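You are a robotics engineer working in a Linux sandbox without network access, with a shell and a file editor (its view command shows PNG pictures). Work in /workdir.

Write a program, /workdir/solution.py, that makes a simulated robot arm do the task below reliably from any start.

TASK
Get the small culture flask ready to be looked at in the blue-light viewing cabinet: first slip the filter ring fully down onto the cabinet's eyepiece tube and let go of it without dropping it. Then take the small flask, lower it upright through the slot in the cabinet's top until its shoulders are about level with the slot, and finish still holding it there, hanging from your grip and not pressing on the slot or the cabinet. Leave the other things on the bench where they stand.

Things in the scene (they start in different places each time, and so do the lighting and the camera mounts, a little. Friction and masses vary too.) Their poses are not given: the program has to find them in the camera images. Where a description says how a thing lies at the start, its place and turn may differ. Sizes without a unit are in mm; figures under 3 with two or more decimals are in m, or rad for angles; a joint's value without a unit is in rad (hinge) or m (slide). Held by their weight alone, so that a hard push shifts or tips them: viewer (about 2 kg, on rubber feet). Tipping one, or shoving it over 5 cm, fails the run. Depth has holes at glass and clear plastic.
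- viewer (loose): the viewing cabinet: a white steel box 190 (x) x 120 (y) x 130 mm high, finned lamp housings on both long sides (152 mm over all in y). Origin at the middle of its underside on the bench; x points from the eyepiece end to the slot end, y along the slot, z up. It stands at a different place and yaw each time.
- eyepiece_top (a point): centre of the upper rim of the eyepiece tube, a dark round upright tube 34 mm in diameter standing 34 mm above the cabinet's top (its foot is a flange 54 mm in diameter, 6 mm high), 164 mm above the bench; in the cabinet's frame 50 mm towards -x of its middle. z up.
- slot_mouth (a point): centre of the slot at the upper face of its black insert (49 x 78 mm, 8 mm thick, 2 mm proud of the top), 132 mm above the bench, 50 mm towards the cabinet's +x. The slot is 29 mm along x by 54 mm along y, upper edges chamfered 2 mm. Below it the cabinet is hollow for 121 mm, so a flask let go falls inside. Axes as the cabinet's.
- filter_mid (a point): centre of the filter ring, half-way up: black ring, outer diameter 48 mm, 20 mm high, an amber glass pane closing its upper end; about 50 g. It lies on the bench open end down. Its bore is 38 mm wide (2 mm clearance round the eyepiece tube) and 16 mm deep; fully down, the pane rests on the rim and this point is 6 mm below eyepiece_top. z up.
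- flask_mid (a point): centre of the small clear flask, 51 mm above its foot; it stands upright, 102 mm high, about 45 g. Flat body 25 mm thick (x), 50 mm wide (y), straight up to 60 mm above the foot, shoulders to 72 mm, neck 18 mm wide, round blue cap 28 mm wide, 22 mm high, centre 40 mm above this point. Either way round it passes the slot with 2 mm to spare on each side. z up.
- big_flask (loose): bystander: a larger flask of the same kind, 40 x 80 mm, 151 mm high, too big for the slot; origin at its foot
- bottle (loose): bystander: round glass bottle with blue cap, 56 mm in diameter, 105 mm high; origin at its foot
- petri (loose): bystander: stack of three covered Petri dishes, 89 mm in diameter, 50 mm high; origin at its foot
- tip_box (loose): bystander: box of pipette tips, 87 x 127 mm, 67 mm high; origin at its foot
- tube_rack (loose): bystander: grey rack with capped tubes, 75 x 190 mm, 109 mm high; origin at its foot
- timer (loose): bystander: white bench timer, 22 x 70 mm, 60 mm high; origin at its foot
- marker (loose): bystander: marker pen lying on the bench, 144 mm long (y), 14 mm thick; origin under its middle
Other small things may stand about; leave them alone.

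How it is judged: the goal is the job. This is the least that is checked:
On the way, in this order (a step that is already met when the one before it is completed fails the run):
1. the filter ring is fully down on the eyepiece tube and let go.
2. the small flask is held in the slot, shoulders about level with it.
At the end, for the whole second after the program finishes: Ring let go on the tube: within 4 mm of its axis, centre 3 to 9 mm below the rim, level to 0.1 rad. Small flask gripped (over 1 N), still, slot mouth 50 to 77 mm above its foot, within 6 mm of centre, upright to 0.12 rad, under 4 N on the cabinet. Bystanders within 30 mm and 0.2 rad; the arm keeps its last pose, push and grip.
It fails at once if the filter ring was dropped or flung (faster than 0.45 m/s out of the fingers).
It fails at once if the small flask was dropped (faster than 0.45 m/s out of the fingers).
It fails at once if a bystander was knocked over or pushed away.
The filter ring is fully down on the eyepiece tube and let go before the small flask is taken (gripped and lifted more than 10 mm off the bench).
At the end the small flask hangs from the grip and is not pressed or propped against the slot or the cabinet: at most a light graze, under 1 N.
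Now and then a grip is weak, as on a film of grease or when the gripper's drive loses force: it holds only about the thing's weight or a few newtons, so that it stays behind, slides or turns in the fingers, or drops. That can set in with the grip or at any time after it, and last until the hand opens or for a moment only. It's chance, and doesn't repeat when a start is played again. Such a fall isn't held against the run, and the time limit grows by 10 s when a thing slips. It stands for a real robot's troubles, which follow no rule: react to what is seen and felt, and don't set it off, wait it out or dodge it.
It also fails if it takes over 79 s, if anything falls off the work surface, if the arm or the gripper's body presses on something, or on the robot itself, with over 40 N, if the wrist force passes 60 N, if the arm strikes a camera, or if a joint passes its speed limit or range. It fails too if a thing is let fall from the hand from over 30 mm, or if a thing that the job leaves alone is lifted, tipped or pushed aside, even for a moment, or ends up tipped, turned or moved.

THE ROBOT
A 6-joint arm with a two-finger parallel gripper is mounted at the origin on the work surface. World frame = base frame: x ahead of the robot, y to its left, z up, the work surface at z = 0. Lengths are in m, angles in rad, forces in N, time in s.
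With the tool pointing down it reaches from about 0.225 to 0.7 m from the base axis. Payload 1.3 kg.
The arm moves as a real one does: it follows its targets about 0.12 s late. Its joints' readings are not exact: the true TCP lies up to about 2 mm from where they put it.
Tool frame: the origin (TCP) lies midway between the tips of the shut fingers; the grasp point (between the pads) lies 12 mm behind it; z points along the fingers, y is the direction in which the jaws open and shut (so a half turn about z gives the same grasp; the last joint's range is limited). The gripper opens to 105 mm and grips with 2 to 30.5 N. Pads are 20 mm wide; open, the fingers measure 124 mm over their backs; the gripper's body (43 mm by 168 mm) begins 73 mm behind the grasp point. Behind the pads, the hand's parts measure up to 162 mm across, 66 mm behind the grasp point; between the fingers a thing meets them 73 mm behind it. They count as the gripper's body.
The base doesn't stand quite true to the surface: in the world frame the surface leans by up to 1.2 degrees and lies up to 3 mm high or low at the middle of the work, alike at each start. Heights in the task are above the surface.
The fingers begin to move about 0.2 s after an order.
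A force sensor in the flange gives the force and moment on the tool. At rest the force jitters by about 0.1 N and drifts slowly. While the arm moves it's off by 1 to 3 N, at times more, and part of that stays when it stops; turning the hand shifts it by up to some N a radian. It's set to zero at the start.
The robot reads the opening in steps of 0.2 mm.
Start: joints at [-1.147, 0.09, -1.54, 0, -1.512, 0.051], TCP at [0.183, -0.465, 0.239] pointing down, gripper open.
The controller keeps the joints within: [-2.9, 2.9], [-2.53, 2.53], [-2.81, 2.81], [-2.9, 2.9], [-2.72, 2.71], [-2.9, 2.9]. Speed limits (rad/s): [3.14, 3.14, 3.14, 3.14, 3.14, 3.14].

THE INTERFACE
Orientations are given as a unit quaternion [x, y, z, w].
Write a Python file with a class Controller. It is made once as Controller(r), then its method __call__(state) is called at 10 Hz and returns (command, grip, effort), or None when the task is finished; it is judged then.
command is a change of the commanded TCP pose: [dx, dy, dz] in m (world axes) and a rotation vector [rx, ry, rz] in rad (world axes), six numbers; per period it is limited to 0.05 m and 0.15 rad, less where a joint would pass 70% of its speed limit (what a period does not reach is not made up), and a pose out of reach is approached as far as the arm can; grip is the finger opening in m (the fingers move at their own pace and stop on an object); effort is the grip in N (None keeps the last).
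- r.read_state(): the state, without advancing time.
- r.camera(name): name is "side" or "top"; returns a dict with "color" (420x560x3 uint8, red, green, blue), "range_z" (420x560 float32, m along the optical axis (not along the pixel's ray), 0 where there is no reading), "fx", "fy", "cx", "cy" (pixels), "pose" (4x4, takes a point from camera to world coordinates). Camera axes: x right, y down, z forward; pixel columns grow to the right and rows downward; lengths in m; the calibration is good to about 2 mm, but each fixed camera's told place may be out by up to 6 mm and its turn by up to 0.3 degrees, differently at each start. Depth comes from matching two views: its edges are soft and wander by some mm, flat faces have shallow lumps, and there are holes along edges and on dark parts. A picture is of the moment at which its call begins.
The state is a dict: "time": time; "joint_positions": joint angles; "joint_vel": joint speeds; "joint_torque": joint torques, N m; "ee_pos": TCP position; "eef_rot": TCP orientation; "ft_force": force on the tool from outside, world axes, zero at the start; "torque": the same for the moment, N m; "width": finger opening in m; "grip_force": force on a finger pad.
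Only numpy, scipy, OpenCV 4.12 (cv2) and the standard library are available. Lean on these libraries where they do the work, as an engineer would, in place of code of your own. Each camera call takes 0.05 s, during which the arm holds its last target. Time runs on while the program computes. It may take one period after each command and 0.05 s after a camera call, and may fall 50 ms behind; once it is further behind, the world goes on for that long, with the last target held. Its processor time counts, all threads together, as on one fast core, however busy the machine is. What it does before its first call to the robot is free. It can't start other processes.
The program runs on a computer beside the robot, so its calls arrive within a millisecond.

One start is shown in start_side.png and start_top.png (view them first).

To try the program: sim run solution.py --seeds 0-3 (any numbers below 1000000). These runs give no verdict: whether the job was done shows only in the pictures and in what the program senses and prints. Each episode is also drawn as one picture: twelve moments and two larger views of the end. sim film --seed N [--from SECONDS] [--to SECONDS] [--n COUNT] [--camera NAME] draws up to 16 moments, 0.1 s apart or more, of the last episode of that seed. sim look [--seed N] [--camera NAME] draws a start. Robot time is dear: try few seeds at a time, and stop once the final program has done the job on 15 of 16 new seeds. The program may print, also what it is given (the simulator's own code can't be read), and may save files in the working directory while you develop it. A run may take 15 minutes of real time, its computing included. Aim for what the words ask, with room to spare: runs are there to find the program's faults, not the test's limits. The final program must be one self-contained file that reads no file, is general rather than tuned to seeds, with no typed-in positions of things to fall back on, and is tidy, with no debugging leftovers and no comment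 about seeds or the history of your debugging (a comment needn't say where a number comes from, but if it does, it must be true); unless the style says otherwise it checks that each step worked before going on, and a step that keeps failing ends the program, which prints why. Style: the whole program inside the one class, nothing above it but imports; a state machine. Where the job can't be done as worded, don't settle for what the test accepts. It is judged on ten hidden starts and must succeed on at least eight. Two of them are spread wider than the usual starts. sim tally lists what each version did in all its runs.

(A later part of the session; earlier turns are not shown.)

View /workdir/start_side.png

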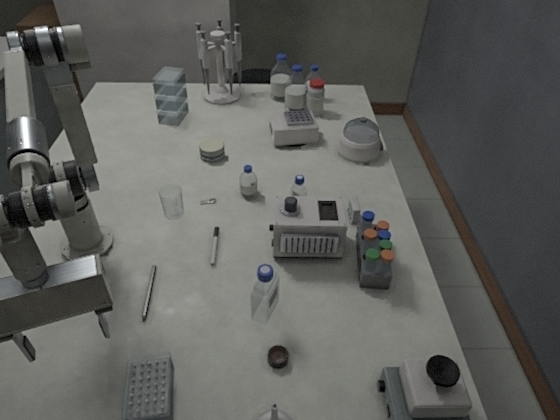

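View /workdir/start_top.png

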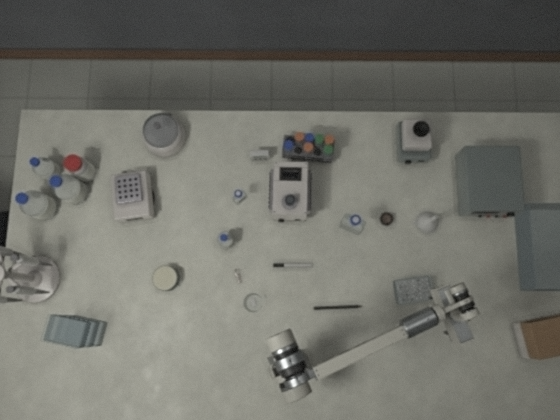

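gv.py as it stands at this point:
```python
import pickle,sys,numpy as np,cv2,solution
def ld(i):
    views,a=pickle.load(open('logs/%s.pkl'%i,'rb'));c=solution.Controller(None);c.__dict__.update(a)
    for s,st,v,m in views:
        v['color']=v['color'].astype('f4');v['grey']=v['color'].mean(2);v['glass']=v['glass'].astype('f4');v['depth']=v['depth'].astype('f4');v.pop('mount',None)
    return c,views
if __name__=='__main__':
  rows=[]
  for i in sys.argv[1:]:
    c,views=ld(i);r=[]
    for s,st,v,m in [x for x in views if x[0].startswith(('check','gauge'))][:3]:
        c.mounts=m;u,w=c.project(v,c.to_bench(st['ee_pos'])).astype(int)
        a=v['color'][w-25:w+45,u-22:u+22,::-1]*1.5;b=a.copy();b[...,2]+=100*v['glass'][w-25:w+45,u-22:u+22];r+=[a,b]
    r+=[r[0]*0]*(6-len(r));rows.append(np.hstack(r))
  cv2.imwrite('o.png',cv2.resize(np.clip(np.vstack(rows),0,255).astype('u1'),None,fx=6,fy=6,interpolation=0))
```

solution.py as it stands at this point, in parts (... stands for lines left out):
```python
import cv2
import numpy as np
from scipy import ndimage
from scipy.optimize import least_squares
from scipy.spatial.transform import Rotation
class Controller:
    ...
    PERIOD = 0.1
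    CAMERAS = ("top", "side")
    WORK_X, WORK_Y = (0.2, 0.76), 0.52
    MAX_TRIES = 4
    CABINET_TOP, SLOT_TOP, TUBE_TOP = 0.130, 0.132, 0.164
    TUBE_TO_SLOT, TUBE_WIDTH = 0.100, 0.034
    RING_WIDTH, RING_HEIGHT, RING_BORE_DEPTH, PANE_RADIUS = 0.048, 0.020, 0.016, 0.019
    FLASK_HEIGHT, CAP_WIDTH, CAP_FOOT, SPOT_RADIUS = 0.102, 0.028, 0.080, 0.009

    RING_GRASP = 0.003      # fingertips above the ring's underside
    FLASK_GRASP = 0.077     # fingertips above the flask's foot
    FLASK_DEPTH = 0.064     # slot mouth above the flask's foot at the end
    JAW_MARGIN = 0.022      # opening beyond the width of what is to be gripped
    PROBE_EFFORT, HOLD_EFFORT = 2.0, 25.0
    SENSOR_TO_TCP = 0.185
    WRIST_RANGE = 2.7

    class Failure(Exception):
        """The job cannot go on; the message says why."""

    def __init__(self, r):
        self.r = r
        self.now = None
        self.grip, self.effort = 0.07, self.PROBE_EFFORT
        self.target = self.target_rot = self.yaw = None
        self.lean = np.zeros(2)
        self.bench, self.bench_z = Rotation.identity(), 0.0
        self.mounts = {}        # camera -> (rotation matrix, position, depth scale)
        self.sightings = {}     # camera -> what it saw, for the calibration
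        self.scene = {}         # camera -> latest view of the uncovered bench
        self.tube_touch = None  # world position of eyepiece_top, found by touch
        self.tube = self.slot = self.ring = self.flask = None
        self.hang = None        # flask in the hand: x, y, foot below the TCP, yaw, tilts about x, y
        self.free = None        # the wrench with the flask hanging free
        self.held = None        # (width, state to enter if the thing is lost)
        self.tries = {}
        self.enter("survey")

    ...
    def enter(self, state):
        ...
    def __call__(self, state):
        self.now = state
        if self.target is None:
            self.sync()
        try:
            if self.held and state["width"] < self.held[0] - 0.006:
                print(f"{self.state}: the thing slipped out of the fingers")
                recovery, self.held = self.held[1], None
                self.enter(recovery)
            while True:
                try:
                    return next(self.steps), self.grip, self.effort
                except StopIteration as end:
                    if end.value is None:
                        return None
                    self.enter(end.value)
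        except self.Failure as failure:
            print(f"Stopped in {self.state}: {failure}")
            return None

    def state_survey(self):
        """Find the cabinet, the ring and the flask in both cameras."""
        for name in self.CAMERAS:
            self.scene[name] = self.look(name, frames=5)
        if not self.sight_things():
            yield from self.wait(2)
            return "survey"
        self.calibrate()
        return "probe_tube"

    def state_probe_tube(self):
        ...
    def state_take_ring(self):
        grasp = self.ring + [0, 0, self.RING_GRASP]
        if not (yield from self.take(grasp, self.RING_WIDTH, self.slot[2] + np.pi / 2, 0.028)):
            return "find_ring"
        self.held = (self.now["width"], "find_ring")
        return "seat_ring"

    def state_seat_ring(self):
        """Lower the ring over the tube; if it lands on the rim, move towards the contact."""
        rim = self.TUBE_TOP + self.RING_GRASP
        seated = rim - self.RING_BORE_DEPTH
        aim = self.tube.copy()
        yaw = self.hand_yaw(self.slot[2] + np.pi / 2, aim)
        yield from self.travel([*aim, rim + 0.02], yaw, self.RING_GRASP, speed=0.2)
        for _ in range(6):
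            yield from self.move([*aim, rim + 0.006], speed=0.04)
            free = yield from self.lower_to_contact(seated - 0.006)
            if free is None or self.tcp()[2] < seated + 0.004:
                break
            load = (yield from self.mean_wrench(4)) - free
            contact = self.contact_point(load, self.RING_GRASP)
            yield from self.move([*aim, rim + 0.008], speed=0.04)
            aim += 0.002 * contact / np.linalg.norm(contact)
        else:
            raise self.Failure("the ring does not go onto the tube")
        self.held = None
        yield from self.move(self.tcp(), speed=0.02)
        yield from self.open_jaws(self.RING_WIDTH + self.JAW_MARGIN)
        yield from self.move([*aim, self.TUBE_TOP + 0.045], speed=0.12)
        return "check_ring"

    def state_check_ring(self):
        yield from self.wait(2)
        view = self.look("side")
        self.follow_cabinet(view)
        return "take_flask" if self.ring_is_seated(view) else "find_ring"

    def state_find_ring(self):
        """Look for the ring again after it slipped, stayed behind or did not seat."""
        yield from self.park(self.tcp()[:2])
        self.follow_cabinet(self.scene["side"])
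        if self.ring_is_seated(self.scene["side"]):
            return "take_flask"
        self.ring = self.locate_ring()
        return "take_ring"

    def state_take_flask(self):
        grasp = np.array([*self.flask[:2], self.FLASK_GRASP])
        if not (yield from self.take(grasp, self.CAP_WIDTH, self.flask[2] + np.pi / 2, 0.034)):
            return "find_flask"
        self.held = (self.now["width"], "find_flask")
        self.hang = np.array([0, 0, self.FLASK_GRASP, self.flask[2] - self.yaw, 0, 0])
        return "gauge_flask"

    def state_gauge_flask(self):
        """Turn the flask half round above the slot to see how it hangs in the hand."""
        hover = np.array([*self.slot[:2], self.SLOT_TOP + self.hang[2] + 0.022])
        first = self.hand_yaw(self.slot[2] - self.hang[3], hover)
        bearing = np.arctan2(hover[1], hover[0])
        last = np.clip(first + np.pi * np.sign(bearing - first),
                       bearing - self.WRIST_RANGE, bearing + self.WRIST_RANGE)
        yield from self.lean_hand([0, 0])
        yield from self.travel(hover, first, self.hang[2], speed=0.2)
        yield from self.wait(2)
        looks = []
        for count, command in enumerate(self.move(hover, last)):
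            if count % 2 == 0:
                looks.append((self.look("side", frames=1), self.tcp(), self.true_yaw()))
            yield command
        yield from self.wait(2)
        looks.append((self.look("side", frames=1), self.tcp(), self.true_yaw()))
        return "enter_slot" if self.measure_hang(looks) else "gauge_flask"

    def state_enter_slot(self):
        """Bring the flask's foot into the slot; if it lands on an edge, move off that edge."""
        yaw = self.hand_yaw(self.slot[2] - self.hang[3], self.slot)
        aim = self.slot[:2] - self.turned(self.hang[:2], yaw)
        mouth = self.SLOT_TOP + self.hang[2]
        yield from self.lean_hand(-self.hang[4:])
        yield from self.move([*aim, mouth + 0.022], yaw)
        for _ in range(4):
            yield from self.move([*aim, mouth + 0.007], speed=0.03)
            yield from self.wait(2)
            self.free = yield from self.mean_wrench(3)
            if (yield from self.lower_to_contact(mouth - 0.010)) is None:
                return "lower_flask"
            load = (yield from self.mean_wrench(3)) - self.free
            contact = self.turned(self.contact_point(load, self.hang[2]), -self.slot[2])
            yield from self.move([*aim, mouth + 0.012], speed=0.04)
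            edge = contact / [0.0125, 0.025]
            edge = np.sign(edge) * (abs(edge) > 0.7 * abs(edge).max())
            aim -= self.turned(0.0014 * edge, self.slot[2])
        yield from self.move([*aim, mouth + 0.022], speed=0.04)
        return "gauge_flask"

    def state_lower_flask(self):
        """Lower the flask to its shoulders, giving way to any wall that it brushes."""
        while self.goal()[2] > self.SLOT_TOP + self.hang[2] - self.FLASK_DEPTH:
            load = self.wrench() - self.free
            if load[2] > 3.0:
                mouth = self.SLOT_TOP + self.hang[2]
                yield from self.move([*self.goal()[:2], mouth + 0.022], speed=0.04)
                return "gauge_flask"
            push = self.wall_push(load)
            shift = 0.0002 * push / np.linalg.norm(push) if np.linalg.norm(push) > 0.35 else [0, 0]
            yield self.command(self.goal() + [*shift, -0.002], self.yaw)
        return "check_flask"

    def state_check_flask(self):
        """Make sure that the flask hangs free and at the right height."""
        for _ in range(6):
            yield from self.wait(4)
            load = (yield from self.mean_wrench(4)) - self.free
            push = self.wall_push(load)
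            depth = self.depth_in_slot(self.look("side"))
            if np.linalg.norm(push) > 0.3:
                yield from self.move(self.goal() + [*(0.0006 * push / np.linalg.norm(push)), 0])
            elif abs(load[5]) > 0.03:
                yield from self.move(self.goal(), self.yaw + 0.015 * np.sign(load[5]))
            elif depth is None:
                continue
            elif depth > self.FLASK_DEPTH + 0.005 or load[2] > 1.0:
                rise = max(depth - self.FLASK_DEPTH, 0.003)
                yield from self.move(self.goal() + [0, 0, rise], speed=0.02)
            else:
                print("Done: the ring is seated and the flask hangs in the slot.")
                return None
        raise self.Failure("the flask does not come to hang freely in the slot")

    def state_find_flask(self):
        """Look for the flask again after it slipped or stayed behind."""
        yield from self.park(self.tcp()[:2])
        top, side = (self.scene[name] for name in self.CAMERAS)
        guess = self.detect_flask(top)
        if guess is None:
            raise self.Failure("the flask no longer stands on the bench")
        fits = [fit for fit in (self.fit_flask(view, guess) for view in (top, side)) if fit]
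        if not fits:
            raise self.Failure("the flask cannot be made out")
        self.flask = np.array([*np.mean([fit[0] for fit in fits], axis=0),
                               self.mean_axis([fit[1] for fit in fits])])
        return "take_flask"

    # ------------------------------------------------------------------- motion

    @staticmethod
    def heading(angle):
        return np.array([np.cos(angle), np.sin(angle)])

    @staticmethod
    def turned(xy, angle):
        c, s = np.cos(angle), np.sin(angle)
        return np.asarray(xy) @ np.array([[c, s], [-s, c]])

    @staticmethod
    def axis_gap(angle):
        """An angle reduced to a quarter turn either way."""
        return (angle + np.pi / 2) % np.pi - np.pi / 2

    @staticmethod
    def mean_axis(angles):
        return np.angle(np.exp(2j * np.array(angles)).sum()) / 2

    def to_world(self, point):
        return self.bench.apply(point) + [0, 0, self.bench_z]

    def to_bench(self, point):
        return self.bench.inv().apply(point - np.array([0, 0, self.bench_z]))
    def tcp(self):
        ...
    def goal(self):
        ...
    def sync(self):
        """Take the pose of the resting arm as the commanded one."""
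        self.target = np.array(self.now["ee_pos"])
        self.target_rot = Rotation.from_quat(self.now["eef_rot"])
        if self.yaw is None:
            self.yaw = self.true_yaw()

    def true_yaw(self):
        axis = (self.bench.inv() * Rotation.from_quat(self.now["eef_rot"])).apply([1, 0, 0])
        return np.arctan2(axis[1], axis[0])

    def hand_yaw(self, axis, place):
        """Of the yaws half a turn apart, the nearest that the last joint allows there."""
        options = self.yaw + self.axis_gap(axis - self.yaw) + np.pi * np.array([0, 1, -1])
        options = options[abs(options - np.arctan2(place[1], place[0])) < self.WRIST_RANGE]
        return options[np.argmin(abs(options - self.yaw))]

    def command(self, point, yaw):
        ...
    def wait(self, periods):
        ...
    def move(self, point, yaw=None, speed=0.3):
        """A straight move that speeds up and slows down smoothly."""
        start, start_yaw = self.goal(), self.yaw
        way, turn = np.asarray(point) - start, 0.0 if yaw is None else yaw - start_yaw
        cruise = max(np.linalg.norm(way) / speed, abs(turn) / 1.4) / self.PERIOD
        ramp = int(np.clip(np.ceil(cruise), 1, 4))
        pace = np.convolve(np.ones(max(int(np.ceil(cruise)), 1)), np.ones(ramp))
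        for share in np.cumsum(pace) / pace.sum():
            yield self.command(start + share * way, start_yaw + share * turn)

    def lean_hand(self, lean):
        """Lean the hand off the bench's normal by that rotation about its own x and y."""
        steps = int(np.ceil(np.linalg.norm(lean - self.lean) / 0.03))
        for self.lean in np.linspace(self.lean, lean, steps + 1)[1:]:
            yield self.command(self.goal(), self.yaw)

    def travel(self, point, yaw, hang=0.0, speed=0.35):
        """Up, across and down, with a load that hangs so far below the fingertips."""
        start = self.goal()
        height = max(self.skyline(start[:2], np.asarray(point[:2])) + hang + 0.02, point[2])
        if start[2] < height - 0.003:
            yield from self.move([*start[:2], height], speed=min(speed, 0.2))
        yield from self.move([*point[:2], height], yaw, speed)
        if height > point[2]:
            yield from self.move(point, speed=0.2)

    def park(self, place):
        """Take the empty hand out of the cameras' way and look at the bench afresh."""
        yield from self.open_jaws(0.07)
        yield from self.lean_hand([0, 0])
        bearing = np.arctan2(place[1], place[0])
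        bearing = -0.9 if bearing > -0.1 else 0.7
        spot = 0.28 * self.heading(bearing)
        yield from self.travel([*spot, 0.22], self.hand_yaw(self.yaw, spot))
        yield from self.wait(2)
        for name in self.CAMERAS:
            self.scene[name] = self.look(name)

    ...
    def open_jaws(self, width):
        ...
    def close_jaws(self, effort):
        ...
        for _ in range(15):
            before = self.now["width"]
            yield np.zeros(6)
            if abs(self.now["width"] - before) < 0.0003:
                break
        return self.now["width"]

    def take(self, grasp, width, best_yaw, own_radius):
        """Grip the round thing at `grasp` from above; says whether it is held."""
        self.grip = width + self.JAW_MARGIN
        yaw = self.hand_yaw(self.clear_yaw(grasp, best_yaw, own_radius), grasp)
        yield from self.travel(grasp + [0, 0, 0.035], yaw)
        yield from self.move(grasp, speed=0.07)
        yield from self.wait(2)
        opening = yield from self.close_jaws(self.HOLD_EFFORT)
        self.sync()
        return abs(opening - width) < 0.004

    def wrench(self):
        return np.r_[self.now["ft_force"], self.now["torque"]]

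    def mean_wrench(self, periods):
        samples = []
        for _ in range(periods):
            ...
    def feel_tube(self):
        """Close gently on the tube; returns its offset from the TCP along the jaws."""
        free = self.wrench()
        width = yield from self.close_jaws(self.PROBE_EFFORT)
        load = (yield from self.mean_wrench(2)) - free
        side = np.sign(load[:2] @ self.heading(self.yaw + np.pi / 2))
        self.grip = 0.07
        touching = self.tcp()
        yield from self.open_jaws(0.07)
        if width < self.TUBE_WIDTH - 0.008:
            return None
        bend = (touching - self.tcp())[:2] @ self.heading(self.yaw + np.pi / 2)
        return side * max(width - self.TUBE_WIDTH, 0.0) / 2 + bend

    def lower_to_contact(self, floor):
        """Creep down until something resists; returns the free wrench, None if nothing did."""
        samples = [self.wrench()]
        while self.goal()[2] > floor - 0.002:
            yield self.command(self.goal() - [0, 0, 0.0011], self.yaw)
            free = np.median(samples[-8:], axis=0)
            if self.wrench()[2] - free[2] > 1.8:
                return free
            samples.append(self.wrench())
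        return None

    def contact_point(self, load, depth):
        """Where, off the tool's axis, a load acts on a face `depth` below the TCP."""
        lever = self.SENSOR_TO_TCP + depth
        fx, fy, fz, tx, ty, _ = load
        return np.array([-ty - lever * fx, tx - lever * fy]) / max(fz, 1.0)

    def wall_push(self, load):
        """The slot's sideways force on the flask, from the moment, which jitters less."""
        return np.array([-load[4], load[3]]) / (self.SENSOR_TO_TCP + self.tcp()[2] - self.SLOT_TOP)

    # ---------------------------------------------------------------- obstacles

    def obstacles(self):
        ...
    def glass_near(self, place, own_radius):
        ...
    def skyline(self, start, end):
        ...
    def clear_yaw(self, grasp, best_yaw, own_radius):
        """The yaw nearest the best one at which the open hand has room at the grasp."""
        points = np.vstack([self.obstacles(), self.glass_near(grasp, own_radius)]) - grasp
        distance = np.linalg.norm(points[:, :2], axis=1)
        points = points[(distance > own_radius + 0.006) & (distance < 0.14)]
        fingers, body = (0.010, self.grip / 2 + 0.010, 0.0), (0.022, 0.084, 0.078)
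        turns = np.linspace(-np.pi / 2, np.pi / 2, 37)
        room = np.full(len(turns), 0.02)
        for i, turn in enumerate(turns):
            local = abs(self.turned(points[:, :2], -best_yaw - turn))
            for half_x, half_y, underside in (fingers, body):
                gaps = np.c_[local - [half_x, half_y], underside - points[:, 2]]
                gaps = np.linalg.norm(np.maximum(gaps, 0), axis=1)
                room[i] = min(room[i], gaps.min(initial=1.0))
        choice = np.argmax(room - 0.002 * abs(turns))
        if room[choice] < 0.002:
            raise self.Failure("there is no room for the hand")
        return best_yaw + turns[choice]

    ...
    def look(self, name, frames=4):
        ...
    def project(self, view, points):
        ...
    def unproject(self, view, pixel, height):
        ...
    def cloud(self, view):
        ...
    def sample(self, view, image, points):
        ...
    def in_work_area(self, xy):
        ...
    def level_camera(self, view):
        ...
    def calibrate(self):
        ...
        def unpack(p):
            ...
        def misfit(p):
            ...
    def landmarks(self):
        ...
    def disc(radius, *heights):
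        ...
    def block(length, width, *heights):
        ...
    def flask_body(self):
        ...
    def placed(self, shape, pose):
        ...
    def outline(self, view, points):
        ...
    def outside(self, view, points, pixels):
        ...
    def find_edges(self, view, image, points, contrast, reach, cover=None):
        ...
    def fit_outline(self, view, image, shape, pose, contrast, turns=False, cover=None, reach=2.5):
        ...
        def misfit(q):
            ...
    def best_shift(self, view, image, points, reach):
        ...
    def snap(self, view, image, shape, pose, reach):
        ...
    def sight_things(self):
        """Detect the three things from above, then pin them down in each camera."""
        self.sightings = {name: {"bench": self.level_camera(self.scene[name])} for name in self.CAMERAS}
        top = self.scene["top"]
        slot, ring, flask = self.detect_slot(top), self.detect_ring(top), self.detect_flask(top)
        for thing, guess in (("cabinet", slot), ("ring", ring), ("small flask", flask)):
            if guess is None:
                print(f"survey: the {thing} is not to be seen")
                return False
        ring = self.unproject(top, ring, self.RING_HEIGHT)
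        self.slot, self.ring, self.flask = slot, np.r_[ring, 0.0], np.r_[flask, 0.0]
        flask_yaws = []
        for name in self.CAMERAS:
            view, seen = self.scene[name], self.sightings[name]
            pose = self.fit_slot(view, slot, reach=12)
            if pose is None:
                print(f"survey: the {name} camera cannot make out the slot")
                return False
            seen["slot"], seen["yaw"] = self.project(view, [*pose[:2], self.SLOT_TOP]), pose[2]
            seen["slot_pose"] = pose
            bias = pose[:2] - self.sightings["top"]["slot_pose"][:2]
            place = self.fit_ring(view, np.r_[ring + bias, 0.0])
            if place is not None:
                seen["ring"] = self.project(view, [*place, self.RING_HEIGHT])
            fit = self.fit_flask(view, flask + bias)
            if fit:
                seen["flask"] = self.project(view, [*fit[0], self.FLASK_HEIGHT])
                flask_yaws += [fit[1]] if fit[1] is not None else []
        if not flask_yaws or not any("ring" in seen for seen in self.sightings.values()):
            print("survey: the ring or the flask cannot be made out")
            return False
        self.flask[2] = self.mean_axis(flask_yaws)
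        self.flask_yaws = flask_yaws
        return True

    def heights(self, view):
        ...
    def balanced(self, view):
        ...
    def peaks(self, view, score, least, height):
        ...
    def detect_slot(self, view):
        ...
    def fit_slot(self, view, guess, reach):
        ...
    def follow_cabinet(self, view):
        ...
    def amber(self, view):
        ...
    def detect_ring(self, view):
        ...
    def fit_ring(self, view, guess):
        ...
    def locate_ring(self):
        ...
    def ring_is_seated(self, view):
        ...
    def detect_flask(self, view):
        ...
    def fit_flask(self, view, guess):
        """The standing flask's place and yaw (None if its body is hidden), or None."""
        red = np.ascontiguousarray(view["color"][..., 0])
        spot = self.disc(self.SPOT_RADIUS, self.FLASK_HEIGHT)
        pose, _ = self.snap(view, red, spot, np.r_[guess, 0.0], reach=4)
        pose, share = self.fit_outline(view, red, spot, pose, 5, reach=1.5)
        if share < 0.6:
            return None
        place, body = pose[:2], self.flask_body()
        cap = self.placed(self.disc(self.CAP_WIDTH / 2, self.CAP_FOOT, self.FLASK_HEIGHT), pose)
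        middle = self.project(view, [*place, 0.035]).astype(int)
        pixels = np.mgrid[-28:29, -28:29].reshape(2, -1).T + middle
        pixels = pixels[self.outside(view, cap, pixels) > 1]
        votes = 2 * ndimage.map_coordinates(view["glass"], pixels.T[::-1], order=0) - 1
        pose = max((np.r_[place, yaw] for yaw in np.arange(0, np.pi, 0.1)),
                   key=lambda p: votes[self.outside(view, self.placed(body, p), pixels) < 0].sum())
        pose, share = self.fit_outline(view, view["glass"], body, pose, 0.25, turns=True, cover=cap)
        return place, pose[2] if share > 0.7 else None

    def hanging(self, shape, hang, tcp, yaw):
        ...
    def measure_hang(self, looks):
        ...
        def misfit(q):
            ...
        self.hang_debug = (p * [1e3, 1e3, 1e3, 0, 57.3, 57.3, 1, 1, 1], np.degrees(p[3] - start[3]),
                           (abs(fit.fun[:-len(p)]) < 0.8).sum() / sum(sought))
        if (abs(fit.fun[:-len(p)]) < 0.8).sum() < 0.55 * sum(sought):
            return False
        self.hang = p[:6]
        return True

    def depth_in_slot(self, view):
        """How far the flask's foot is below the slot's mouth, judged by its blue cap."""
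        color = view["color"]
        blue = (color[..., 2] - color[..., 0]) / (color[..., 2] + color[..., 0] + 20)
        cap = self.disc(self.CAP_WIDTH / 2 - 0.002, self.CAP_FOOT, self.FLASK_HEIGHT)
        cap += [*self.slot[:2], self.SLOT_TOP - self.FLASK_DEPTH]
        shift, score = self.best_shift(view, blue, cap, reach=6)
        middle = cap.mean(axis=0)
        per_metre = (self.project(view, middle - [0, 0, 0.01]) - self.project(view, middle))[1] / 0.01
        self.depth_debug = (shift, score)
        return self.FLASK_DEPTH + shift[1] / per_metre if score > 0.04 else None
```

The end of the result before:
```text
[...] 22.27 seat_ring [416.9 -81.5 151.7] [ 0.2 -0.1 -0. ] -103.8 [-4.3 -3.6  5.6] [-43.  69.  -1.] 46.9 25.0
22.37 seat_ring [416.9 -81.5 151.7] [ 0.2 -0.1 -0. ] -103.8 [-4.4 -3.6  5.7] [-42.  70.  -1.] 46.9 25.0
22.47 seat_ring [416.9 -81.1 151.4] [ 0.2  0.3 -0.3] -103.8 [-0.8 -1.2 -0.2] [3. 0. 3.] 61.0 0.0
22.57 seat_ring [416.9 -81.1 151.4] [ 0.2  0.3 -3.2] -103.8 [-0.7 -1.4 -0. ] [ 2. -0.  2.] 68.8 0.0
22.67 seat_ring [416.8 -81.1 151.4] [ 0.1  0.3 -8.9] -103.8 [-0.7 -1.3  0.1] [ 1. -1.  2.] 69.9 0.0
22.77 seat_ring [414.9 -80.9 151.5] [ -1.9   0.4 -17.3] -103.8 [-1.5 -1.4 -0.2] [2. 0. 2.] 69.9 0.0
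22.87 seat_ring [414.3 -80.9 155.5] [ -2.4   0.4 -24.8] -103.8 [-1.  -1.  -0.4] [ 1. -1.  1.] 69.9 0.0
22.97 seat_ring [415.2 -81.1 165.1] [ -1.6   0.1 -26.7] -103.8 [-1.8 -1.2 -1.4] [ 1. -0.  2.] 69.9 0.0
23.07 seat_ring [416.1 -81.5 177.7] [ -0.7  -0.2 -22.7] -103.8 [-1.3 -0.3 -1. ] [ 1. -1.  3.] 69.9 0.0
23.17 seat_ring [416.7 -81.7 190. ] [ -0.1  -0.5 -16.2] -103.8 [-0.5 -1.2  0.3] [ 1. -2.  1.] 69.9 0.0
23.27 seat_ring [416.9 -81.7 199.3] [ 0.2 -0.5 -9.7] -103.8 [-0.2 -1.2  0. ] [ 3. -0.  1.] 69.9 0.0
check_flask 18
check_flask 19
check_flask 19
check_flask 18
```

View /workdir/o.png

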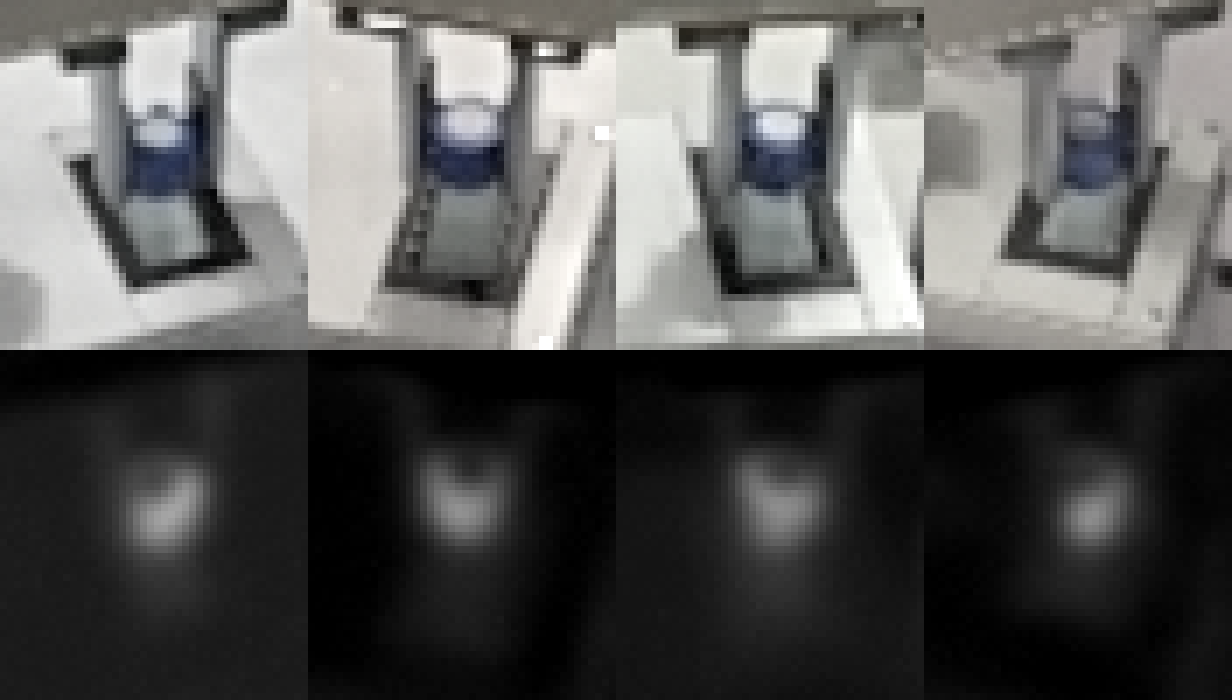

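```bash
cd /workdir; cat > ed.py <<'E'
s=open('solution.py').read()
def between(a,b,new):
    global s
    i=s.index(a);j=s.index(b,i) if b else len(s);s=s[:i]+new+s[j:]
def rep(a,b):
    global s
    assert s.count(a)==1,a;s=s.replace(a,b)
def save(): open('solution.py','w').write(s)
E
python3 - <<'E'
from ed import *
rep('''            if self.held and state["width"] < self.held[0] - 0.006:
                print(f"{self.state}: the thing slipped out of the fingers")
                recovery, self.held = self.held[1], None
                self.enter(recovery)
''','''            if self.held:
                self.watch_grip()
''')
rep('''    def state_survey(self):''','''    def watch_grip(self):
        """Break off the current state if what is held is gone or the grip has gone weak."""
        thing, width, grasp = self.held
        self.weak = self.weak + 1 if self.now["grip_force"] < self.HOLD_EFFORT / 2 else 0
        if self.now["width"] < width - 0.006:
            print(f"{self.state}: the {thing} slipped out of the fingers")
            self.held = None
            self.enter("find_" + thing)
        elif self.weak == 3 and self.state != "put_back":
            print(f"{self.state}: the grip on the {thing} is weak")
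            # A ring that is well on its way is no farther from the tube than from the bench.
            if thing == "flask" or self.tcp()[2] < self.CABINET_TOP:
                self.enter("put_back")

    def state_survey(self):''')
rep('''        self.held = None        # (width, state to enter if the thing is lost)
''','''        self.held = None        # (name, opening, pose of the hand where it was taken)
        self.weak = 0           # periods for which the grip has been weak
''')
rep('''        if not (yield from self.take(grasp, self.RING_WIDTH, self.slot[2] + np.pi / 2, 0.028)):
            return "find_ring"
        self.held = (self.now["width"], "find_ring")
        return "seat_ring"
''','''        yield from self.take("ring", grasp, self.RING_WIDTH, self.slot[2] + np.pi / 2, 0.028)
        return "seat_ring" if self.held else "find_ring"
''')
rep('''        if not (yield from self.take(grasp, self.CAP_WIDTH, self.flask[2] + np.pi / 2, 0.034)):
            return "find_flask"
        self.held = (self.now["width"], "find_flask")
''','''        yield from self.take("flask", grasp, self.CAP_WIDTH, self.flask[2] + np.pi / 2, 0.034)
''')
rep('''self.flask[2] - self.yaw, 0, 0])
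        return "gauge_flask"''','''self.flask[2] - self.yaw, 0, 0])
        return "gauge_flask" if self.held else "find_flask"''')
rep('''        return "enter_slot" if self.measure_hang(looks) else "gauge_flask"
''','''        if not self.measure_hang(looks):
            return "gauge_flask" if self.tries["gauge_flask"] == 1 else "put_back"
        return "enter_slot" if self.hang[2] < self.FLASK_GRASP + 0.012 else "put_back"
''')
between("    def take(self","    def wrench",'''    def take(self, thing, grasp, width, best_yaw, own_radius):
        """Grip the round thing at `grasp` from above; sets `held` if the grip is sound."""
        opening = self.grip = width + self.JAW_MARGIN
        yaw = self.hand_yaw(self.clear_yaw(grasp, best_yaw, own_radius), grasp)
        yield from self.travel(grasp + [0, 0, 0.035], yaw)
        yield from self.move(grasp, speed=0.07)
        yield from self.wait(2)
        for _ in range(2):
            shut = yield from self.close_jaws(self.HOLD_EFFORT)
            self.sync()
            if abs(shut - width) > 0.004:
                return
            if self.now["grip_force"] > self.HOLD_EFFORT / 2:
                self.held, self.weak = (thing, shut, np.r_[grasp, yaw]), 0
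                return
            print(f"{self.state}: the grip on the {thing} is weak")
            yield from self.open_jaws(opening)

''')
rep('''    def state_find_flask(self):''','''    def state_put_back(self):
        """Stand a badly held thing where it came from, to take it anew."""
        thing, width, grasp = self.held
        above = grasp[:3] + [0, 0, 0.024]
        if np.linalg.norm(self.goal()[:2] - grasp[:2]) > 0.01:
            yield from self.travel(above, grasp[3], above[2], speed=0.15)
        else:
            yield from self.move([*grasp[:2], min(above[2], self.tcp()[2])], grasp[3], speed=0.12)
        yield from self.wait(3)
        yield from self.lower_to_contact(grasp[2])
        self.held = None
        yield from self.open_jaws(width + self.JAW_MARGIN)
        return "find_" + thing

    def state_find_flask(self):''')
between("    def lower_to_contact","    def contact_point",'''    def lower_to_contact(self, floor, guide=None):
        """Creep down until something resists; returns the free wrench, None if nothing did.

        With `guide`, the height of a guiding edge, the hand gives way to its sideways push.
        """
        samples = [self.wrench()]
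        while self.goal()[2] > floor - 0.002:
            free = np.median(samples[:5], axis=0)
            shift = [0, 0] if guide is None else self.give_way(samples[-1] - free, guide)
            yield self.command(self.goal() + [*shift, -0.0011], self.yaw)
            if self.wrench()[2] - np.median(samples[-8:], axis=0)[2] > 1.8:
                return free
            samples.append(self.wrench())
        return None

''')
between("    def wall_push","    # ------",'''    def give_way(self, load, height):
        """A small step along a sideways push at that height, or none if there is no push.

        The push is read from the moment, which jitters less than the force.
        """
        push = np.array([-load[4], load[3]]) / (self.SENSOR_TO_TCP + self.tcp()[2] - height)
        size = np.linalg.norm(push)
        return 0.0002 * push / size if size > 0.3 else np.zeros(2)

''')
rep("self.lower_to_contact(seated - 0.006)","self.lower_to_contact(seated - 0.006, self.TUBE_TOP)")
rep("self.lower_to_contact(mouth - 0.010)","self.lower_to_contact(mouth - 0.010, self.SLOT_TOP)")
rep('''            push = self.wall_push(load)
            shift = 0.0002 * push / np.linalg.norm(push) if np.linalg.norm(push) > 0.35 else [0, 0]
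''','''            shift = self.give_way(load, self.SLOT_TOP)
''')
between("            push = self.wall_push(load)\n            depth","            else:\n                print(\"Done",'''            shift = self.give_way(load, self.SLOT_TOP)
            sunk = self.cap_sink(self.look("side"))
            if shift.any():
                yield from self.move(self.goal() + [*(3 * shift), 0])
            elif abs(load[5]) > 0.03:
                yield from self.move(self.goal(), self.yaw + 0.015 * np.sign(load[5]))
            elif sunk > 0.006 or load[2] > 1.0:
                yield from self.move(self.goal() + [0, 0, max(sunk, 0.002)], speed=0.02)
''')
between("    def depth_in_slot",None,'''    def cap_sink(self, view):
        """How much lower than intended the flask's cap is seen; zero if the hand hides it."""
        # From the side, the blue centres on the near wall of the cap, low on its axis.
        point = np.array([*self.slot[:2], self.SLOT_TOP - self.FLASK_DEPTH + self.CAP_FOOT + 0.005])
        pixel = self.project(view, point)
        color = cv2.getRectSubPix(view["color"], (13, 25), tuple(pixel))
        blue = color[..., 2] - color[..., 0]
        blue -= np.percentile(blue, 20)
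        if blue.max() < 12:
            return 0.0
        below = ndimage.center_of_mass(np.maximum(blue - blue.max() / 2, 0))[0] - 12
        return 0.01 * below / (self.project(view, point - [0, 0, 0.01]) - pixel)[1]
''')
save()
w=open('wrap.txt').read()
w=w.replace("    def contact_point","    def cap_sink(s, v):\n        s.depth_debug = round(1e3*super().cap_sink(v), 1); return s.depth_debug/1e3\n    def contact_point").replace("< 19","< 21")
w=w.replace("            if state == 'enter_slot'","            if state == 'check_ring':\n                R = [l for l in s.log if l['tag'] == 'seat_ring' and l['tcp'][2] < .172 and l['held'] and np.linalg.norm(l['tcp'][:2]-s.tube) < .02]\n                x = 'low %.1f moved %s side %s' % (min(l['tcp'][2] for l in R)*1e3, (R[-1]['goal'][:2]-s.tube)*1e3, np.abs([l['torque']-R[0]['torque'] for l in R[:-5]]).max(0)[:2]/.18)\n            if state == 'enter_slot'")
open('wrap.txt','w').write(w)
E
python3 - <<'E'
from gv import *
for i in '526899844 575007100 407465400 420135747'.split():
    c,views=ld(i);s,st,v,m=views[-1];c.mounts=m;print(c.cap_sink(v)*1e3)
E
cat solution.py wrap.txt > dev.py; sim run dev.py --seeds 5-12 | grep -v -e drawn -e printed: -e lower_flask -e check_flask -e ' take_flask'
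```

```text
-2.454294685724915
-9.75994212272818
-8.3550877111885
2.648293293721742
seed 5: ran (41.73 s, 0.42 s of it while the program computed)
  peaks (forces smoothed over 0.04 s; joint_speed as a share of its limit): {'wrist_N': 5.31, 'joint_speed': 0.6}
    0.0 probe_tube slot [567.57  76.38  -7.35] ring [ 509.69 -247.14    0.  ] flask [ 600.28 -164.68] yaws [ -1.42 178.36]
    11.3 take_ring touch-seen [ 0.99 -0.72 -0.68] bench [-0.8  -0.21  0.  ] -0.0
    15.4 seat_ring w 46.9 f 25.0
    23.0 check_ring low 151.1 moved [0. 0.] side [0.15 0.13]
    26.8 gauge_flask w 27.5 f 25.0
    33.3 enter_slot hang [-1.44 -0.08 77.44 -0.   -0.32  0.41  0.55  0.21 -0.35] turn -1.99 share 0.91
    Done: the ring is seated and the flask hangs in the slot.
    40.2 end id 723957887 min grip 25.0 max load [0.13 0.11 0.13] last [-0.12  0.19  0.3   0.01 -0.   -0.01] -3.2
    weak []
seed 6: ran (43.02 s, 0.32 s of it while the program computed)
  peaks (forces smoothed over 0.04 s; joint_speed as a share of its limit): {'wrist_N': 6.64, 'joint_speed': 0.54}
    0.0 probe_tube slot [552.87  65.65  -3.94] ring [ 597.45 -399.55    0.  ] flask [ 530.9  -144.56] yaws [56.66 56.22]
    11.2 take_ring touch-seen [ 0.95 -0.62 -0.45] bench [-1.05 -0.52  0.  ] 0.5
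    15.6 seat_ring w 47.5 f 25.0
    24.0 check_ring low 153.4 moved [-0.2   0.03] side [0.06 0.12]
    28.4 gauge_flask w 27.5 f 25.0
    34.6 enter_slot hang [-0.02 -0.83 76.96  0.   -0.17  0.04  0.55  0.19 -0.25] turn 0.47 share 0.72
    Done: the ring is seated and the flask hangs in the slot.
    41.5 end id 875918461 min grip 25.0 max load [0.07 0.11 0.1 ] last [-0.04 -0.07 -0.51 -0.    0.02 -0.  ] -0.7
    weak []
seed 7: ran (42.53 s, 0.42 s of it while the program computed)
  peaks (forces smoothed over 0.04 s; joint_speed as a share of its limit): {'wrist_N': 4.44, 'joint_speed': 0.42}
    0.0 probe_tube slot [691.5   -5.85  -9.19] ring [583.1  290.49   0.  ] flask [410.73 214.25] yaws [74.21 72.36]
    11.3 take_ring touch-seen [ 2.92 -0.44 -0.7 ] bench [-0.99 -0.36  0.  ] 0.0
    15.4 seat_ring w 47.5 f 25.0
    22.8 check_ring low 151.1 moved [-0. -0.] side [0.13 0.11]
    26.8 gauge_flask w 27.5 f 25.0
    34.1 enter_slot hang [ 0.09 -0.6  76.64 -0.   -0.46 -0.25  0.79  0.4  -0.3 ] turn 0.98 share 0.91
    Done: the ring is seated and the flask hangs in the slot.
    41.0 end id 897837696 min grip 25.0 max load [0.08 0.08 0.06] last [ 0.08  0.19 -0.56  0.02  0.01 -0.  ] -2.7
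    weak []
seed 8: ran (41.0 s, 0.3 s of it while the program computed)
  peaks (forces smoothed over 0.04 s; joint_speed as a share of its limit): {'wrist_N': 7.82, 'joint_speed': 0.6}
    0.0 probe_tube slot [645.08 -20.05   9.91] ring [456.47 232.39   0.  ] flask [529.28 193.32] yaws [11.84  9.01]
    11.2 take_ring touch-seen [ 0.74  4.2  -0.15] bench [-0.87 -0.19  0.  ] 0.2
    15.1 seat_ring w 47.9 f 25.0
    22.4 check_ring low 152.2 moved [-0. -0.] side [0.05 0.1 ]
    26.1 gauge_flask w 27.5 f 25.0
    32.5 enter_slot hang [-0.8  -0.39 77.08  0.    1.03  0.02  0.43  0.14 -0.3 ] turn 1.74 share 0.93
    Done: the ring is seated and the flask hangs in the slot.
    39.5 end id 235518327 min grip 25.0 max load [0.06 0.05 0.07] last [-0.17  0.13  0.21 -0.   -0.01 -0.01] 1.7
    weak []
seed 9: ran (53.08 s, 0.38 s of it while the program computed)
  peaks (forces smoothed over 0.04 s; joint_speed as a share of its limit): {'wrist_N': 9.56, 'joint_speed': 0.62}
    0.0 probe_tube slot [703.05   5.67   9.55] ring [ 499.44 -306.56    0.  ] flask [ 521.28 -374.82] yaws [80.47 78.91]
    10.9 take_ring touch-seen [ 0.12 -5.42  1.71] bench [-0.85 -0.21  0.  ] 0.4
    14.8 seat_ring w 46.9 f 25.0
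    22.5 check_ring low 151.1 moved [ 0. -0.] side [0.06 0.1 ]
    26.8 gauge_flask w 27.5 f 24.9
    gauge_flask: the grip on the flask is weak
    27.1 put_back 
    28.3 find_flask w 48.4 f 0.0
    37.0 gauge_flask w 27.5 f 25.0
    44.7 enter_slot hang [-1.27 -0.67 76.27  0.   -0.63 -0.62  0.38  0.15 -0.27] turn 0.60 share 0.89
    Done: the ring is seated and the flask hangs in the slot.
    51.6 end id 328439135 min grip 2.9 max load [0.09 0.07 0.07] last [ 0.12 -0.27  0.14 -0.    0.    0.01] -3.1
    weak [(26.9, 3.7), (27.0, 2.9), (27.1, 2.9)]
seed 10: ran (42.52 s, 0.42 s of it while the program computed)
  peaks (forces smoothed over 0.04 s; joint_speed as a share of its limit): {'wrist_N': 5.56, 'joint_speed': 0.42}
    0.0 probe_tube slot [601.31 -25.56 -12.18] ring [567.14 298.28   0.  ] flask [650.51 271.13] yaws [119.83 120.64]
    11.1 take_ring touch-seen [ 1.07 -3.8  -0.55] bench [-0.74 -0.21  0.  ] 0.3
    15.0 seat_ring w 48.1 f 25.0
    22.6 check_ring low 152.2 moved [ 0. -0.] side [0.07 0.11]
    27.3 gauge_flask w 27.5 f 25.0
    34.1 enter_slot hang [ 1.47 -0.18 77.48 -0.   -0.42  0.25  0.47  0.26 -0.34] turn -1.06 share 0.93
    Done: the ring is seated and the flask hangs in the slot.
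    41.0 end id 483021078 min grip 25.0 max load [0.11 0.07 0.08] last [ 0.26  0.04 -0.2  -0.01 -0.   -0.  ] -1.8
    weak []
seed 11: ran (40.63 s, 0.42 s of it while the program computed)
  peaks (forces smoothed over 0.04 s; joint_speed as a share of its limit): {'wrist_N': 4.63, 'joint_speed': 0.42}
    0.0 probe_tube slot [600.58 -59.87 -16.01] ring [ 589.63 -243.4     0.  ] flask [534.03 182.72] yaws [157.38 164.61]
    10.9 take_ring touch-seen [ 3.04 -0.72  0.28] bench [-0.9  -0.42  0.  ] 0.1
    14.6 seat_ring w 47.9 f 25.0
    21.6 check_ring low 152.2 moved [ 0. -0.] side [0.06 0.06]
    25.3 gauge_flask w 27.5 f 25.0
    32.1 enter_slot hang [-0.13  0.2  75.9   0.    0.82 -0.12  0.47  0.17 -0.29] turn -1.06 share 0.94
    Done: the ring is seated and the flask hangs in the slot.
    39.1 end id 629621296 min grip 25.0 max load [0.06 0.07 0.1 ] last [-0.29 -0.04  0.5   0.01 -0.01  0.01] 0.7
    weak []
seed 12: ran (39.35 s, 0.25 s of it while the program computed)
  peaks (forces smoothed over 0.04 s; joint_speed as a share of its limit): {'wrist_N': 5.34, 'joint_speed': 0.42}
    0.0 probe_tube slot [573.66 -19.65 -10.96] ring [537.95 179.05   0.  ] flask [ 525.63 -152.71] yaws [159.26 160.37]
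    10.7 take_ring touch-seen [ 3.02 -4.8   0.21] bench [-0.9  -0.36  0.  ] 0.2
    14.8 seat_ring w 47.7 f 25.0
    21.6 check_ring low 152.2 moved [-0.  0.] side [0.11 0.21]
    25.0 gauge_flask w 27.5 f 25.0
    31.0 enter_slot hang [-1.67 -0.14 75.96 -0.   -0.19 -0.68  0.72  0.26 -0.24] turn -0.50 share 0.89
    Done: the ring is seated and the flask hangs in the slot.
    37.9 end id 185037574 min grip 13.1 max load [0.1  0.1  0.08] last [ 0.07 -0.17  0.07 -0.    0.   -0.01] 1.7
    weak [(25.1, 13.8), (25.2, 13.1), (25.3, 13.1), (25.4, 13.1), (25.5, 13.1), (25.6, 13.1), (25.7, 13.1), (25.8, 13.1), (25.9, 13.1), (26.0, 13.1), (26.1, 13.1), (26.2, 13.1), (26.3, 13.1), (26.4, 13.1), (26.5, 13.1), (26.6, 13.1), (26.7, 13.1), (26.8, 13.1), (26.9, 13.1), (27.0, 13.1), (27.1, 13.1), (27.2, 13.1), (27.3, 13.1), (27.4, 13.1), (27.5, 13.1)]
8 run
```

```bash
cd /workdir; python3 - <<'E'
from ed import *
import ed
rep('self.now["grip_force"] < self.HOLD_EFFORT / 2','self.now["grip_force"] < self.SOUND_GRIP')
rep('self.now["grip_force"] > self.HOLD_EFFORT / 2','self.now["grip_force"] > self.SOUND_GRIP')
rep("PROBE_EFFORT, HOLD_EFFORT = 2.0, 25.0","PROBE_EFFORT, HOLD_EFFORT, SOUND_GRIP = 2.0, 25.0, 20.0")
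rep("seated + 0.004","seated + 0.006")
rep('''        cruise = max(np.linalg.norm(way) / speed, abs(turn) / 1.4) / self.PERIOD
''','''        twist = turn - self.bearing(point) + self.bearing(start)
        cruise = max(np.linalg.norm(way) / speed, abs(turn) / 1.3, abs(twist) / 1.5) / self.PERIOD
''')
rep('''    @staticmethod
    def turned''','''    @staticmethod
    def bearing(xy):
        return np.arctan2(xy[1], xy[0])

    @staticmethod
    def turned''')
rep("np.arctan2(hover[1], hover[0])","self.bearing(hover)")
rep("abs(options - np.arctan2(place[1], place[0]))","abs(options - self.bearing(place))")
rep('''        axis = (self.bench.inv() * Rotation.from_quat(self.now["eef_rot"])).apply([1, 0, 0])
        return np.arctan2(axis[1], axis[0])
''','''        hand = self.bench.inv() * Rotation.from_quat(self.now["eef_rot"])
        return self.bearing(hand.apply([1, 0, 0]))
''')
rep('''        bearing = np.arctan2(place[1], place[0])
        bearing = -0.9 if bearing > -0.1 else 0.7
        spot = 0.28 * self.heading(bearing)
''','''        spot = 0.31 * self.heading(-1.0 if self.bearing(place) > -0.1 else 1.0)
''')
rep('''        yield from self.travel([*spot, 0.22], self.hand_yaw(self.yaw, spot))
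        yield from self.wait(2)
''','''        yield from self.travel([*spot, 0.22], self.hand_yaw(self.yaw, spot))
''')
rep('''        if height > point[2]:
            yield from self.move(point, speed=0.2)
''','''        # What a limit of speed or reach cut off the commands is not made up by the arm.
        for _ in range(3):
            yield from self.wait(5)
            if self.on_target():
                break
            yield from self.wait(4)
            if not self.on_target():
                self.sync()
                height = max(self.tcp()[2] - 0.005, point[2])
                yield from self.move([*point[:2], height], yaw, speed=0.08)
        if height > point[2]:
            yield from self.move(point, speed=0.2)
''')
rep('''    def true_yaw(self):''','''    def on_target(self):
        error = self.tcp() - self.goal()
        turn = Rotation.from_quat(self.now["eef_rot"]) * self.target_rot.inv()
        return np.linalg.norm(error[:2]) < 0.002 and abs(error[2]) < 0.004 and turn.magnitude() < 0.012

    def true_yaw(self):''')
rep("hang=0.0, speed=0.35","hang=0.0, speed=0.3")
rep('''self.hang[2], speed=0.2)
        yield from self.wait(2)
''','''self.hang[2], speed=0.2)
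''')
rep('''        yield from self.move(grasp, speed=0.07)
        yield from self.wait(2)
''','''        free = self.wrench()
        for command in self.move(grasp, speed=0.06):
            yield command
            if self.wrench()[2] - free[2] > 5.0:
                yield from self.move(self.tcp() + [0, 0, 0.03], speed=0.1)
                print(f"{self.state}: the hand met something on its way down")
                return
        yield from self.wait(2)
''')
rep("self.travel(grasp + [0, 0, 0.035], yaw)","self.travel(grasp + [0, 0, 0.04], yaw)")
between("        room = np.full(len(turns), 0.02)","    # ------",'''        costs = 0.002 * abs(turns)
        for i, turn in enumerate(turns):
            local = abs(self.turned(points[:, :2], -best_yaw - turn))
            gaps = np.minimum(*(
                np.linalg.norm(np.maximum(np.c_[local - size, underside - points[:, 2]], 0), axis=1)
                for *size, underside in (fingers, body)))
            costs[i] += 1e-4 * (gaps < 0.003).sum() - gaps.min(initial=0.02)
        self.room_debug = (np.degrees(turns[np.argmin(costs)]), -1e3 * costs.min())
        return best_yaw + turns[np.argmin(costs)]

''')
rep('''The yaw nearest the best one at which the open hand has room at the grasp.''','''The yaw that leaves the open hand most room at the grasp, or if many do, the best.''')
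between("    def cap_sink",None,'''    def cap_sink(self, view):
        """How much lower than intended the cap's lower edge is; zero if the hand hides it."""
        towards = self.heading(self.bearing(self.mounts["side"][1][:2] - self.slot[:2]))
        edge = np.r_[self.slot[:2] + towards * self.CAP_WIDTH / 2,
                     self.SLOT_TOP - self.FLASK_DEPTH + self.CAP_FOOT]
        sinks = np.arange(-0.025, 0.03, 0.0005)
        blue = self.sample(view, view["color"][..., 2] - view["color"][..., 0],
                           edge - sinks[:, None] * [0, 0, 1])
        blue -= blue.min()
        return sinks[blue > 0.55 * blue.max()].max() if blue.max() > 12 else 0.0
''')
# flask yaw: weigh the views by how well they fit
rep("        return place, pose[2] if share > 0.7 else None","        return place, pose[2], share")
rep("place and yaw (None if its body is hidden), or None.","place, its yaw and the share of its outline that fits, or None.")
rep('''    def mean_axis(angles):
        return np.angle(np.exp(2j * np.array(angles)).sum()) / 2
''','''    def flask_yaw(fits):
        """The mean of the yaws in several fits, those that fit well counting far more."""
        return np.angle(sum((share + 0.01) ** 8 * np.exp(2j * yaw) for _, yaw, share in fits)) / 2
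''')
rep('''        self.flask = np.array([*np.mean([fit[0] for fit in fits], axis=0),
                               self.mean_axis([fit[1] for fit in fits])])''','''        self.flask = np.r_[np.mean([fit[0] for fit in fits], axis=0), self.flask_yaw(fits)]''')
rep("        flask_yaws = []\n","        flask_fits = []\n")
rep("flask_yaws += [fit[1]] if fit[1] is not None else []","flask_fits.append(fit)")
rep("if not flask_yaws or","if not flask_fits or")
rep('''self.mean_axis(flask_yaws)
        self.flask_yaws = flask_yaws''','''self.flask_yaw(flask_fits)
        self.flask_debug = np.array([(np.degrees(f[1]), f[2]) for f in flask_fits]).ravel()''')
save()
w=open('wrap.txt').read()
w=w.replace("np.degrees(s.flask_yaws)","s.flask_debug").replace("x = 'w %.1f f %.1f' % (s.now['width']*1e3, s.now['grip_force'])","x = 'w %.1f f %.1f room %s' % (s.now['width']*1e3, s.now['grip_force'], np.array(s.room_debug))")
w=w.replace("    def contact_point","    def sync(s):\n        if s.target is not None and np.linalg.norm(s.target-s.now['ee_pos']) > .0019: print('  resync', s.now['time'], (s.target-s.now['ee_pos'])*1e3)\n        super().sync()\n    def contact_point").replace("[:25]","[:8]")
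open('wrap.txt','w').write(w)
E
python3 - <<'E'
from gv import *
import glob,os
for f in sorted(glob.glob('logs/*.pkl'),key=os.path.getmtime)[4:]:
    c,views=ld(f[5:-4]);s,st,v,m=views[-1];c.mounts=m
    if s=='check_flask':print(round(c.cap_sink(v)*1e3,1),end=' ')
E
cat > inj.txt <<'E'

_B2 = Controller
class Controller(_B2):
    def state_take_ring(s):
        if s.tries['take_ring'] == 1:
            s.sg = np.sign(s.ring[1]); s.ring[:2] += s.heading(s.slot[2]+np.pi/2)*.0045*s.sg
        return (yield from super().state_take_ring())
    def state_enter_slot(s):
        if s.tries['enter_slot'] == 1: s.hang[:2] += [.004, 0] if s.sg > 0 else [0, .0035]
        return (yield from super().state_enter_slot())
E
cat solution.py wrap.txt inj.txt > dev.py; sim run dev.py --seeds 13-15 | grep -v -e drawn -e printed:
```

```text
-4.0 -1.5 -9.0 -14.5 -4.0 -4.0 -4.0 -3.0 -2.5 -4.5 -4.0 -4.5 seed 13: ran (48.35 s, 0.25 s of it while the program computed)
  peaks (forces smoothed over 0.04 s; joint_speed as a share of its limit): {'wrist_N': 20.38, 'joint_speed': 0.39}
    0.0 probe_tube slot [552.95  37.8   -8.34] ring [ 574.85 -276.78    0.  ] flask [ 350.14 -232.57] yaws [100.77   1.   100.83   0.92]
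    11.9 take_ring touch-seen [ 0.61 -3.11 -0.65] bench [-0.94 -0.17  0.  ] 0.1
    16.8 seat_ring w 47.1 f 24.7 room [ 0. 20.]
    seat_ring: the grip on the ring is weak
    17.1 put_back 
    put_back: the ring slipped out of the fingers
    17.2 find_ring w 30.3 f 0.0 room [ 0. 20.]
    22.4 take_ring touch-seen [ 0.61 -3.11 -0.65] bench [-0.94 -0.17  0.  ] 0.1
    28.9 seat_ring w 46.6 f 25.0 room [ 0. 20.]
    37.2 check_ring low 151.2 moved [0. 0.] side [0.18 0.06]
    37.5 take_flask 
    42.0 gauge_flask w 27.5 f 25.0 room [ 0. 20.]
    gauge_flask: the grip on the flask is weak
    42.2 put_back 
    put_back: the flask slipped out of the fingers
    42.5 find_flask w 4.1 f 9.2 room [ 0. 20.]
    Stopped in find_flask: the flask no longer stands on the bench
    46.6 end id 663502681 min grip 1.2 max load  last [ 2.28 -2.95  0.19  0.    0.    0.11] 
    weak [(16.9, 2.0), (17.0, 1.2), (17.1, 1.2), (42.0, 3.3), (42.1, 3.1), (42.2, 3.1), (42.4, 3.0)]
seed 14: ran (52.51 s, 0.36 s of it while the program computed)
  peaks (forces smoothed over 0.04 s; joint_speed as a share of its limit): {'wrist_N': 7.07, 'joint_speed': 0.47}
    0.0 probe_tube slot [703.09  43.    12.56] ring [ 508.91 -327.14    0.  ] flask [548.37 375.59] yaws [99.24  1.   99.51  0.97]
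    11.9 take_ring touch-seen [ 1.74 -3.4   2.17] bench [-1.09 -0.39  0.  ] -0.0
    17.0 seat_ring w 47.1 f 25.3 room [ 0. 20.]
      rim contact [-4.22 -9.99] [-1.78  0.33  6.77 -0.    0.36 -0.04] [608.08  18.26 167.5 ]
      rim contact [ 12.07 -15.98] [-1.23  0.53  5.27  0.02  0.17 -0.01] [607.04  16.04 167.19]
    28.8 check_ring low 152.2 moved [ 0.43 -3.44] side [0.28 2.2 ]
    29.0 take_flask 
    33.9 gauge_flask w 27.5 f 25.0 room [ 0. 20.]
    41.5 enter_slot hang [ 0.79 -0.07 75.42 -0.    0.51 -0.77  0.83  0.21 -0.31] turn -1.21 share 0.89
      rim contact [15.87  7.35] [-0.92 -0.46  4.6  -0.09  0.17  0.  ] [708.84  39.62 207.83]
    47.6 lower_flask 
    50.2 check_flask 
    Done: the ring is seated and the flask hangs in the slot.
    51.0 end id 849104240 min grip 25.0 max load [0.09 0.06 0.12] last [-0.35  0.14 -0.11 -0.   -0.01 -0.01] -5.0
    weak []
seed 15: ran (52.32 s, 0.37 s of it while the program computed)
  peaks (forces smoothed over 0.04 s; joint_speed as a share of its limit): {'wrist_N': 5.88, 'joint_speed': 0.39}
    0.0 probe_tube slot [598.58 103.78 -15.77] ring [ 638.47 -315.37    0.  ] flask [416.47 278.51] yaws [111.27   0.96  83.06   0.89]
    12.2 take_ring touch-seen [ 1.94 -3.62  0.6 ] bench [-0.88 -0.06  0.  ] 0.1
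    17.4 seat_ring w 47.3 f 25.0 room [55.   18.08]
    26.1 check_ring low 152.2 moved [ 0. -0.] side [0.09 0.13]
    26.3 take_flask 
    31.3 gauge_flask w 27.5 f 25.0 room [ 0. 20.]
    38.7 enter_slot hang [-1.58 -0.28 76.67 -0.    0.1  -1.87  0.56  0.21 -0.13] turn 6.39 share 0.79
      rim contact [-11.48 -16.29] [-0.93  0.72  5.2   0.1   0.3  -0.01] [597.5  100.14 209.96]
      rim contact [-4.69 31.1 ] [-0.81 -0.87  4.69 -0.08  0.23  0.03] [599.34 100.88 208.62]
    47.4 lower_flask 
    50.0 check_flask 
    Done: the ring is seated and the flask hangs in the slot.
    50.8 end id 722828613 min grip 4.4 max load [0.07 0.09 0.08] last [ 0.11 -0.05  0.09 -0.01 -0.01  0.  ] -0.5
    weak [(17.6, 4.4)]
3 run
```

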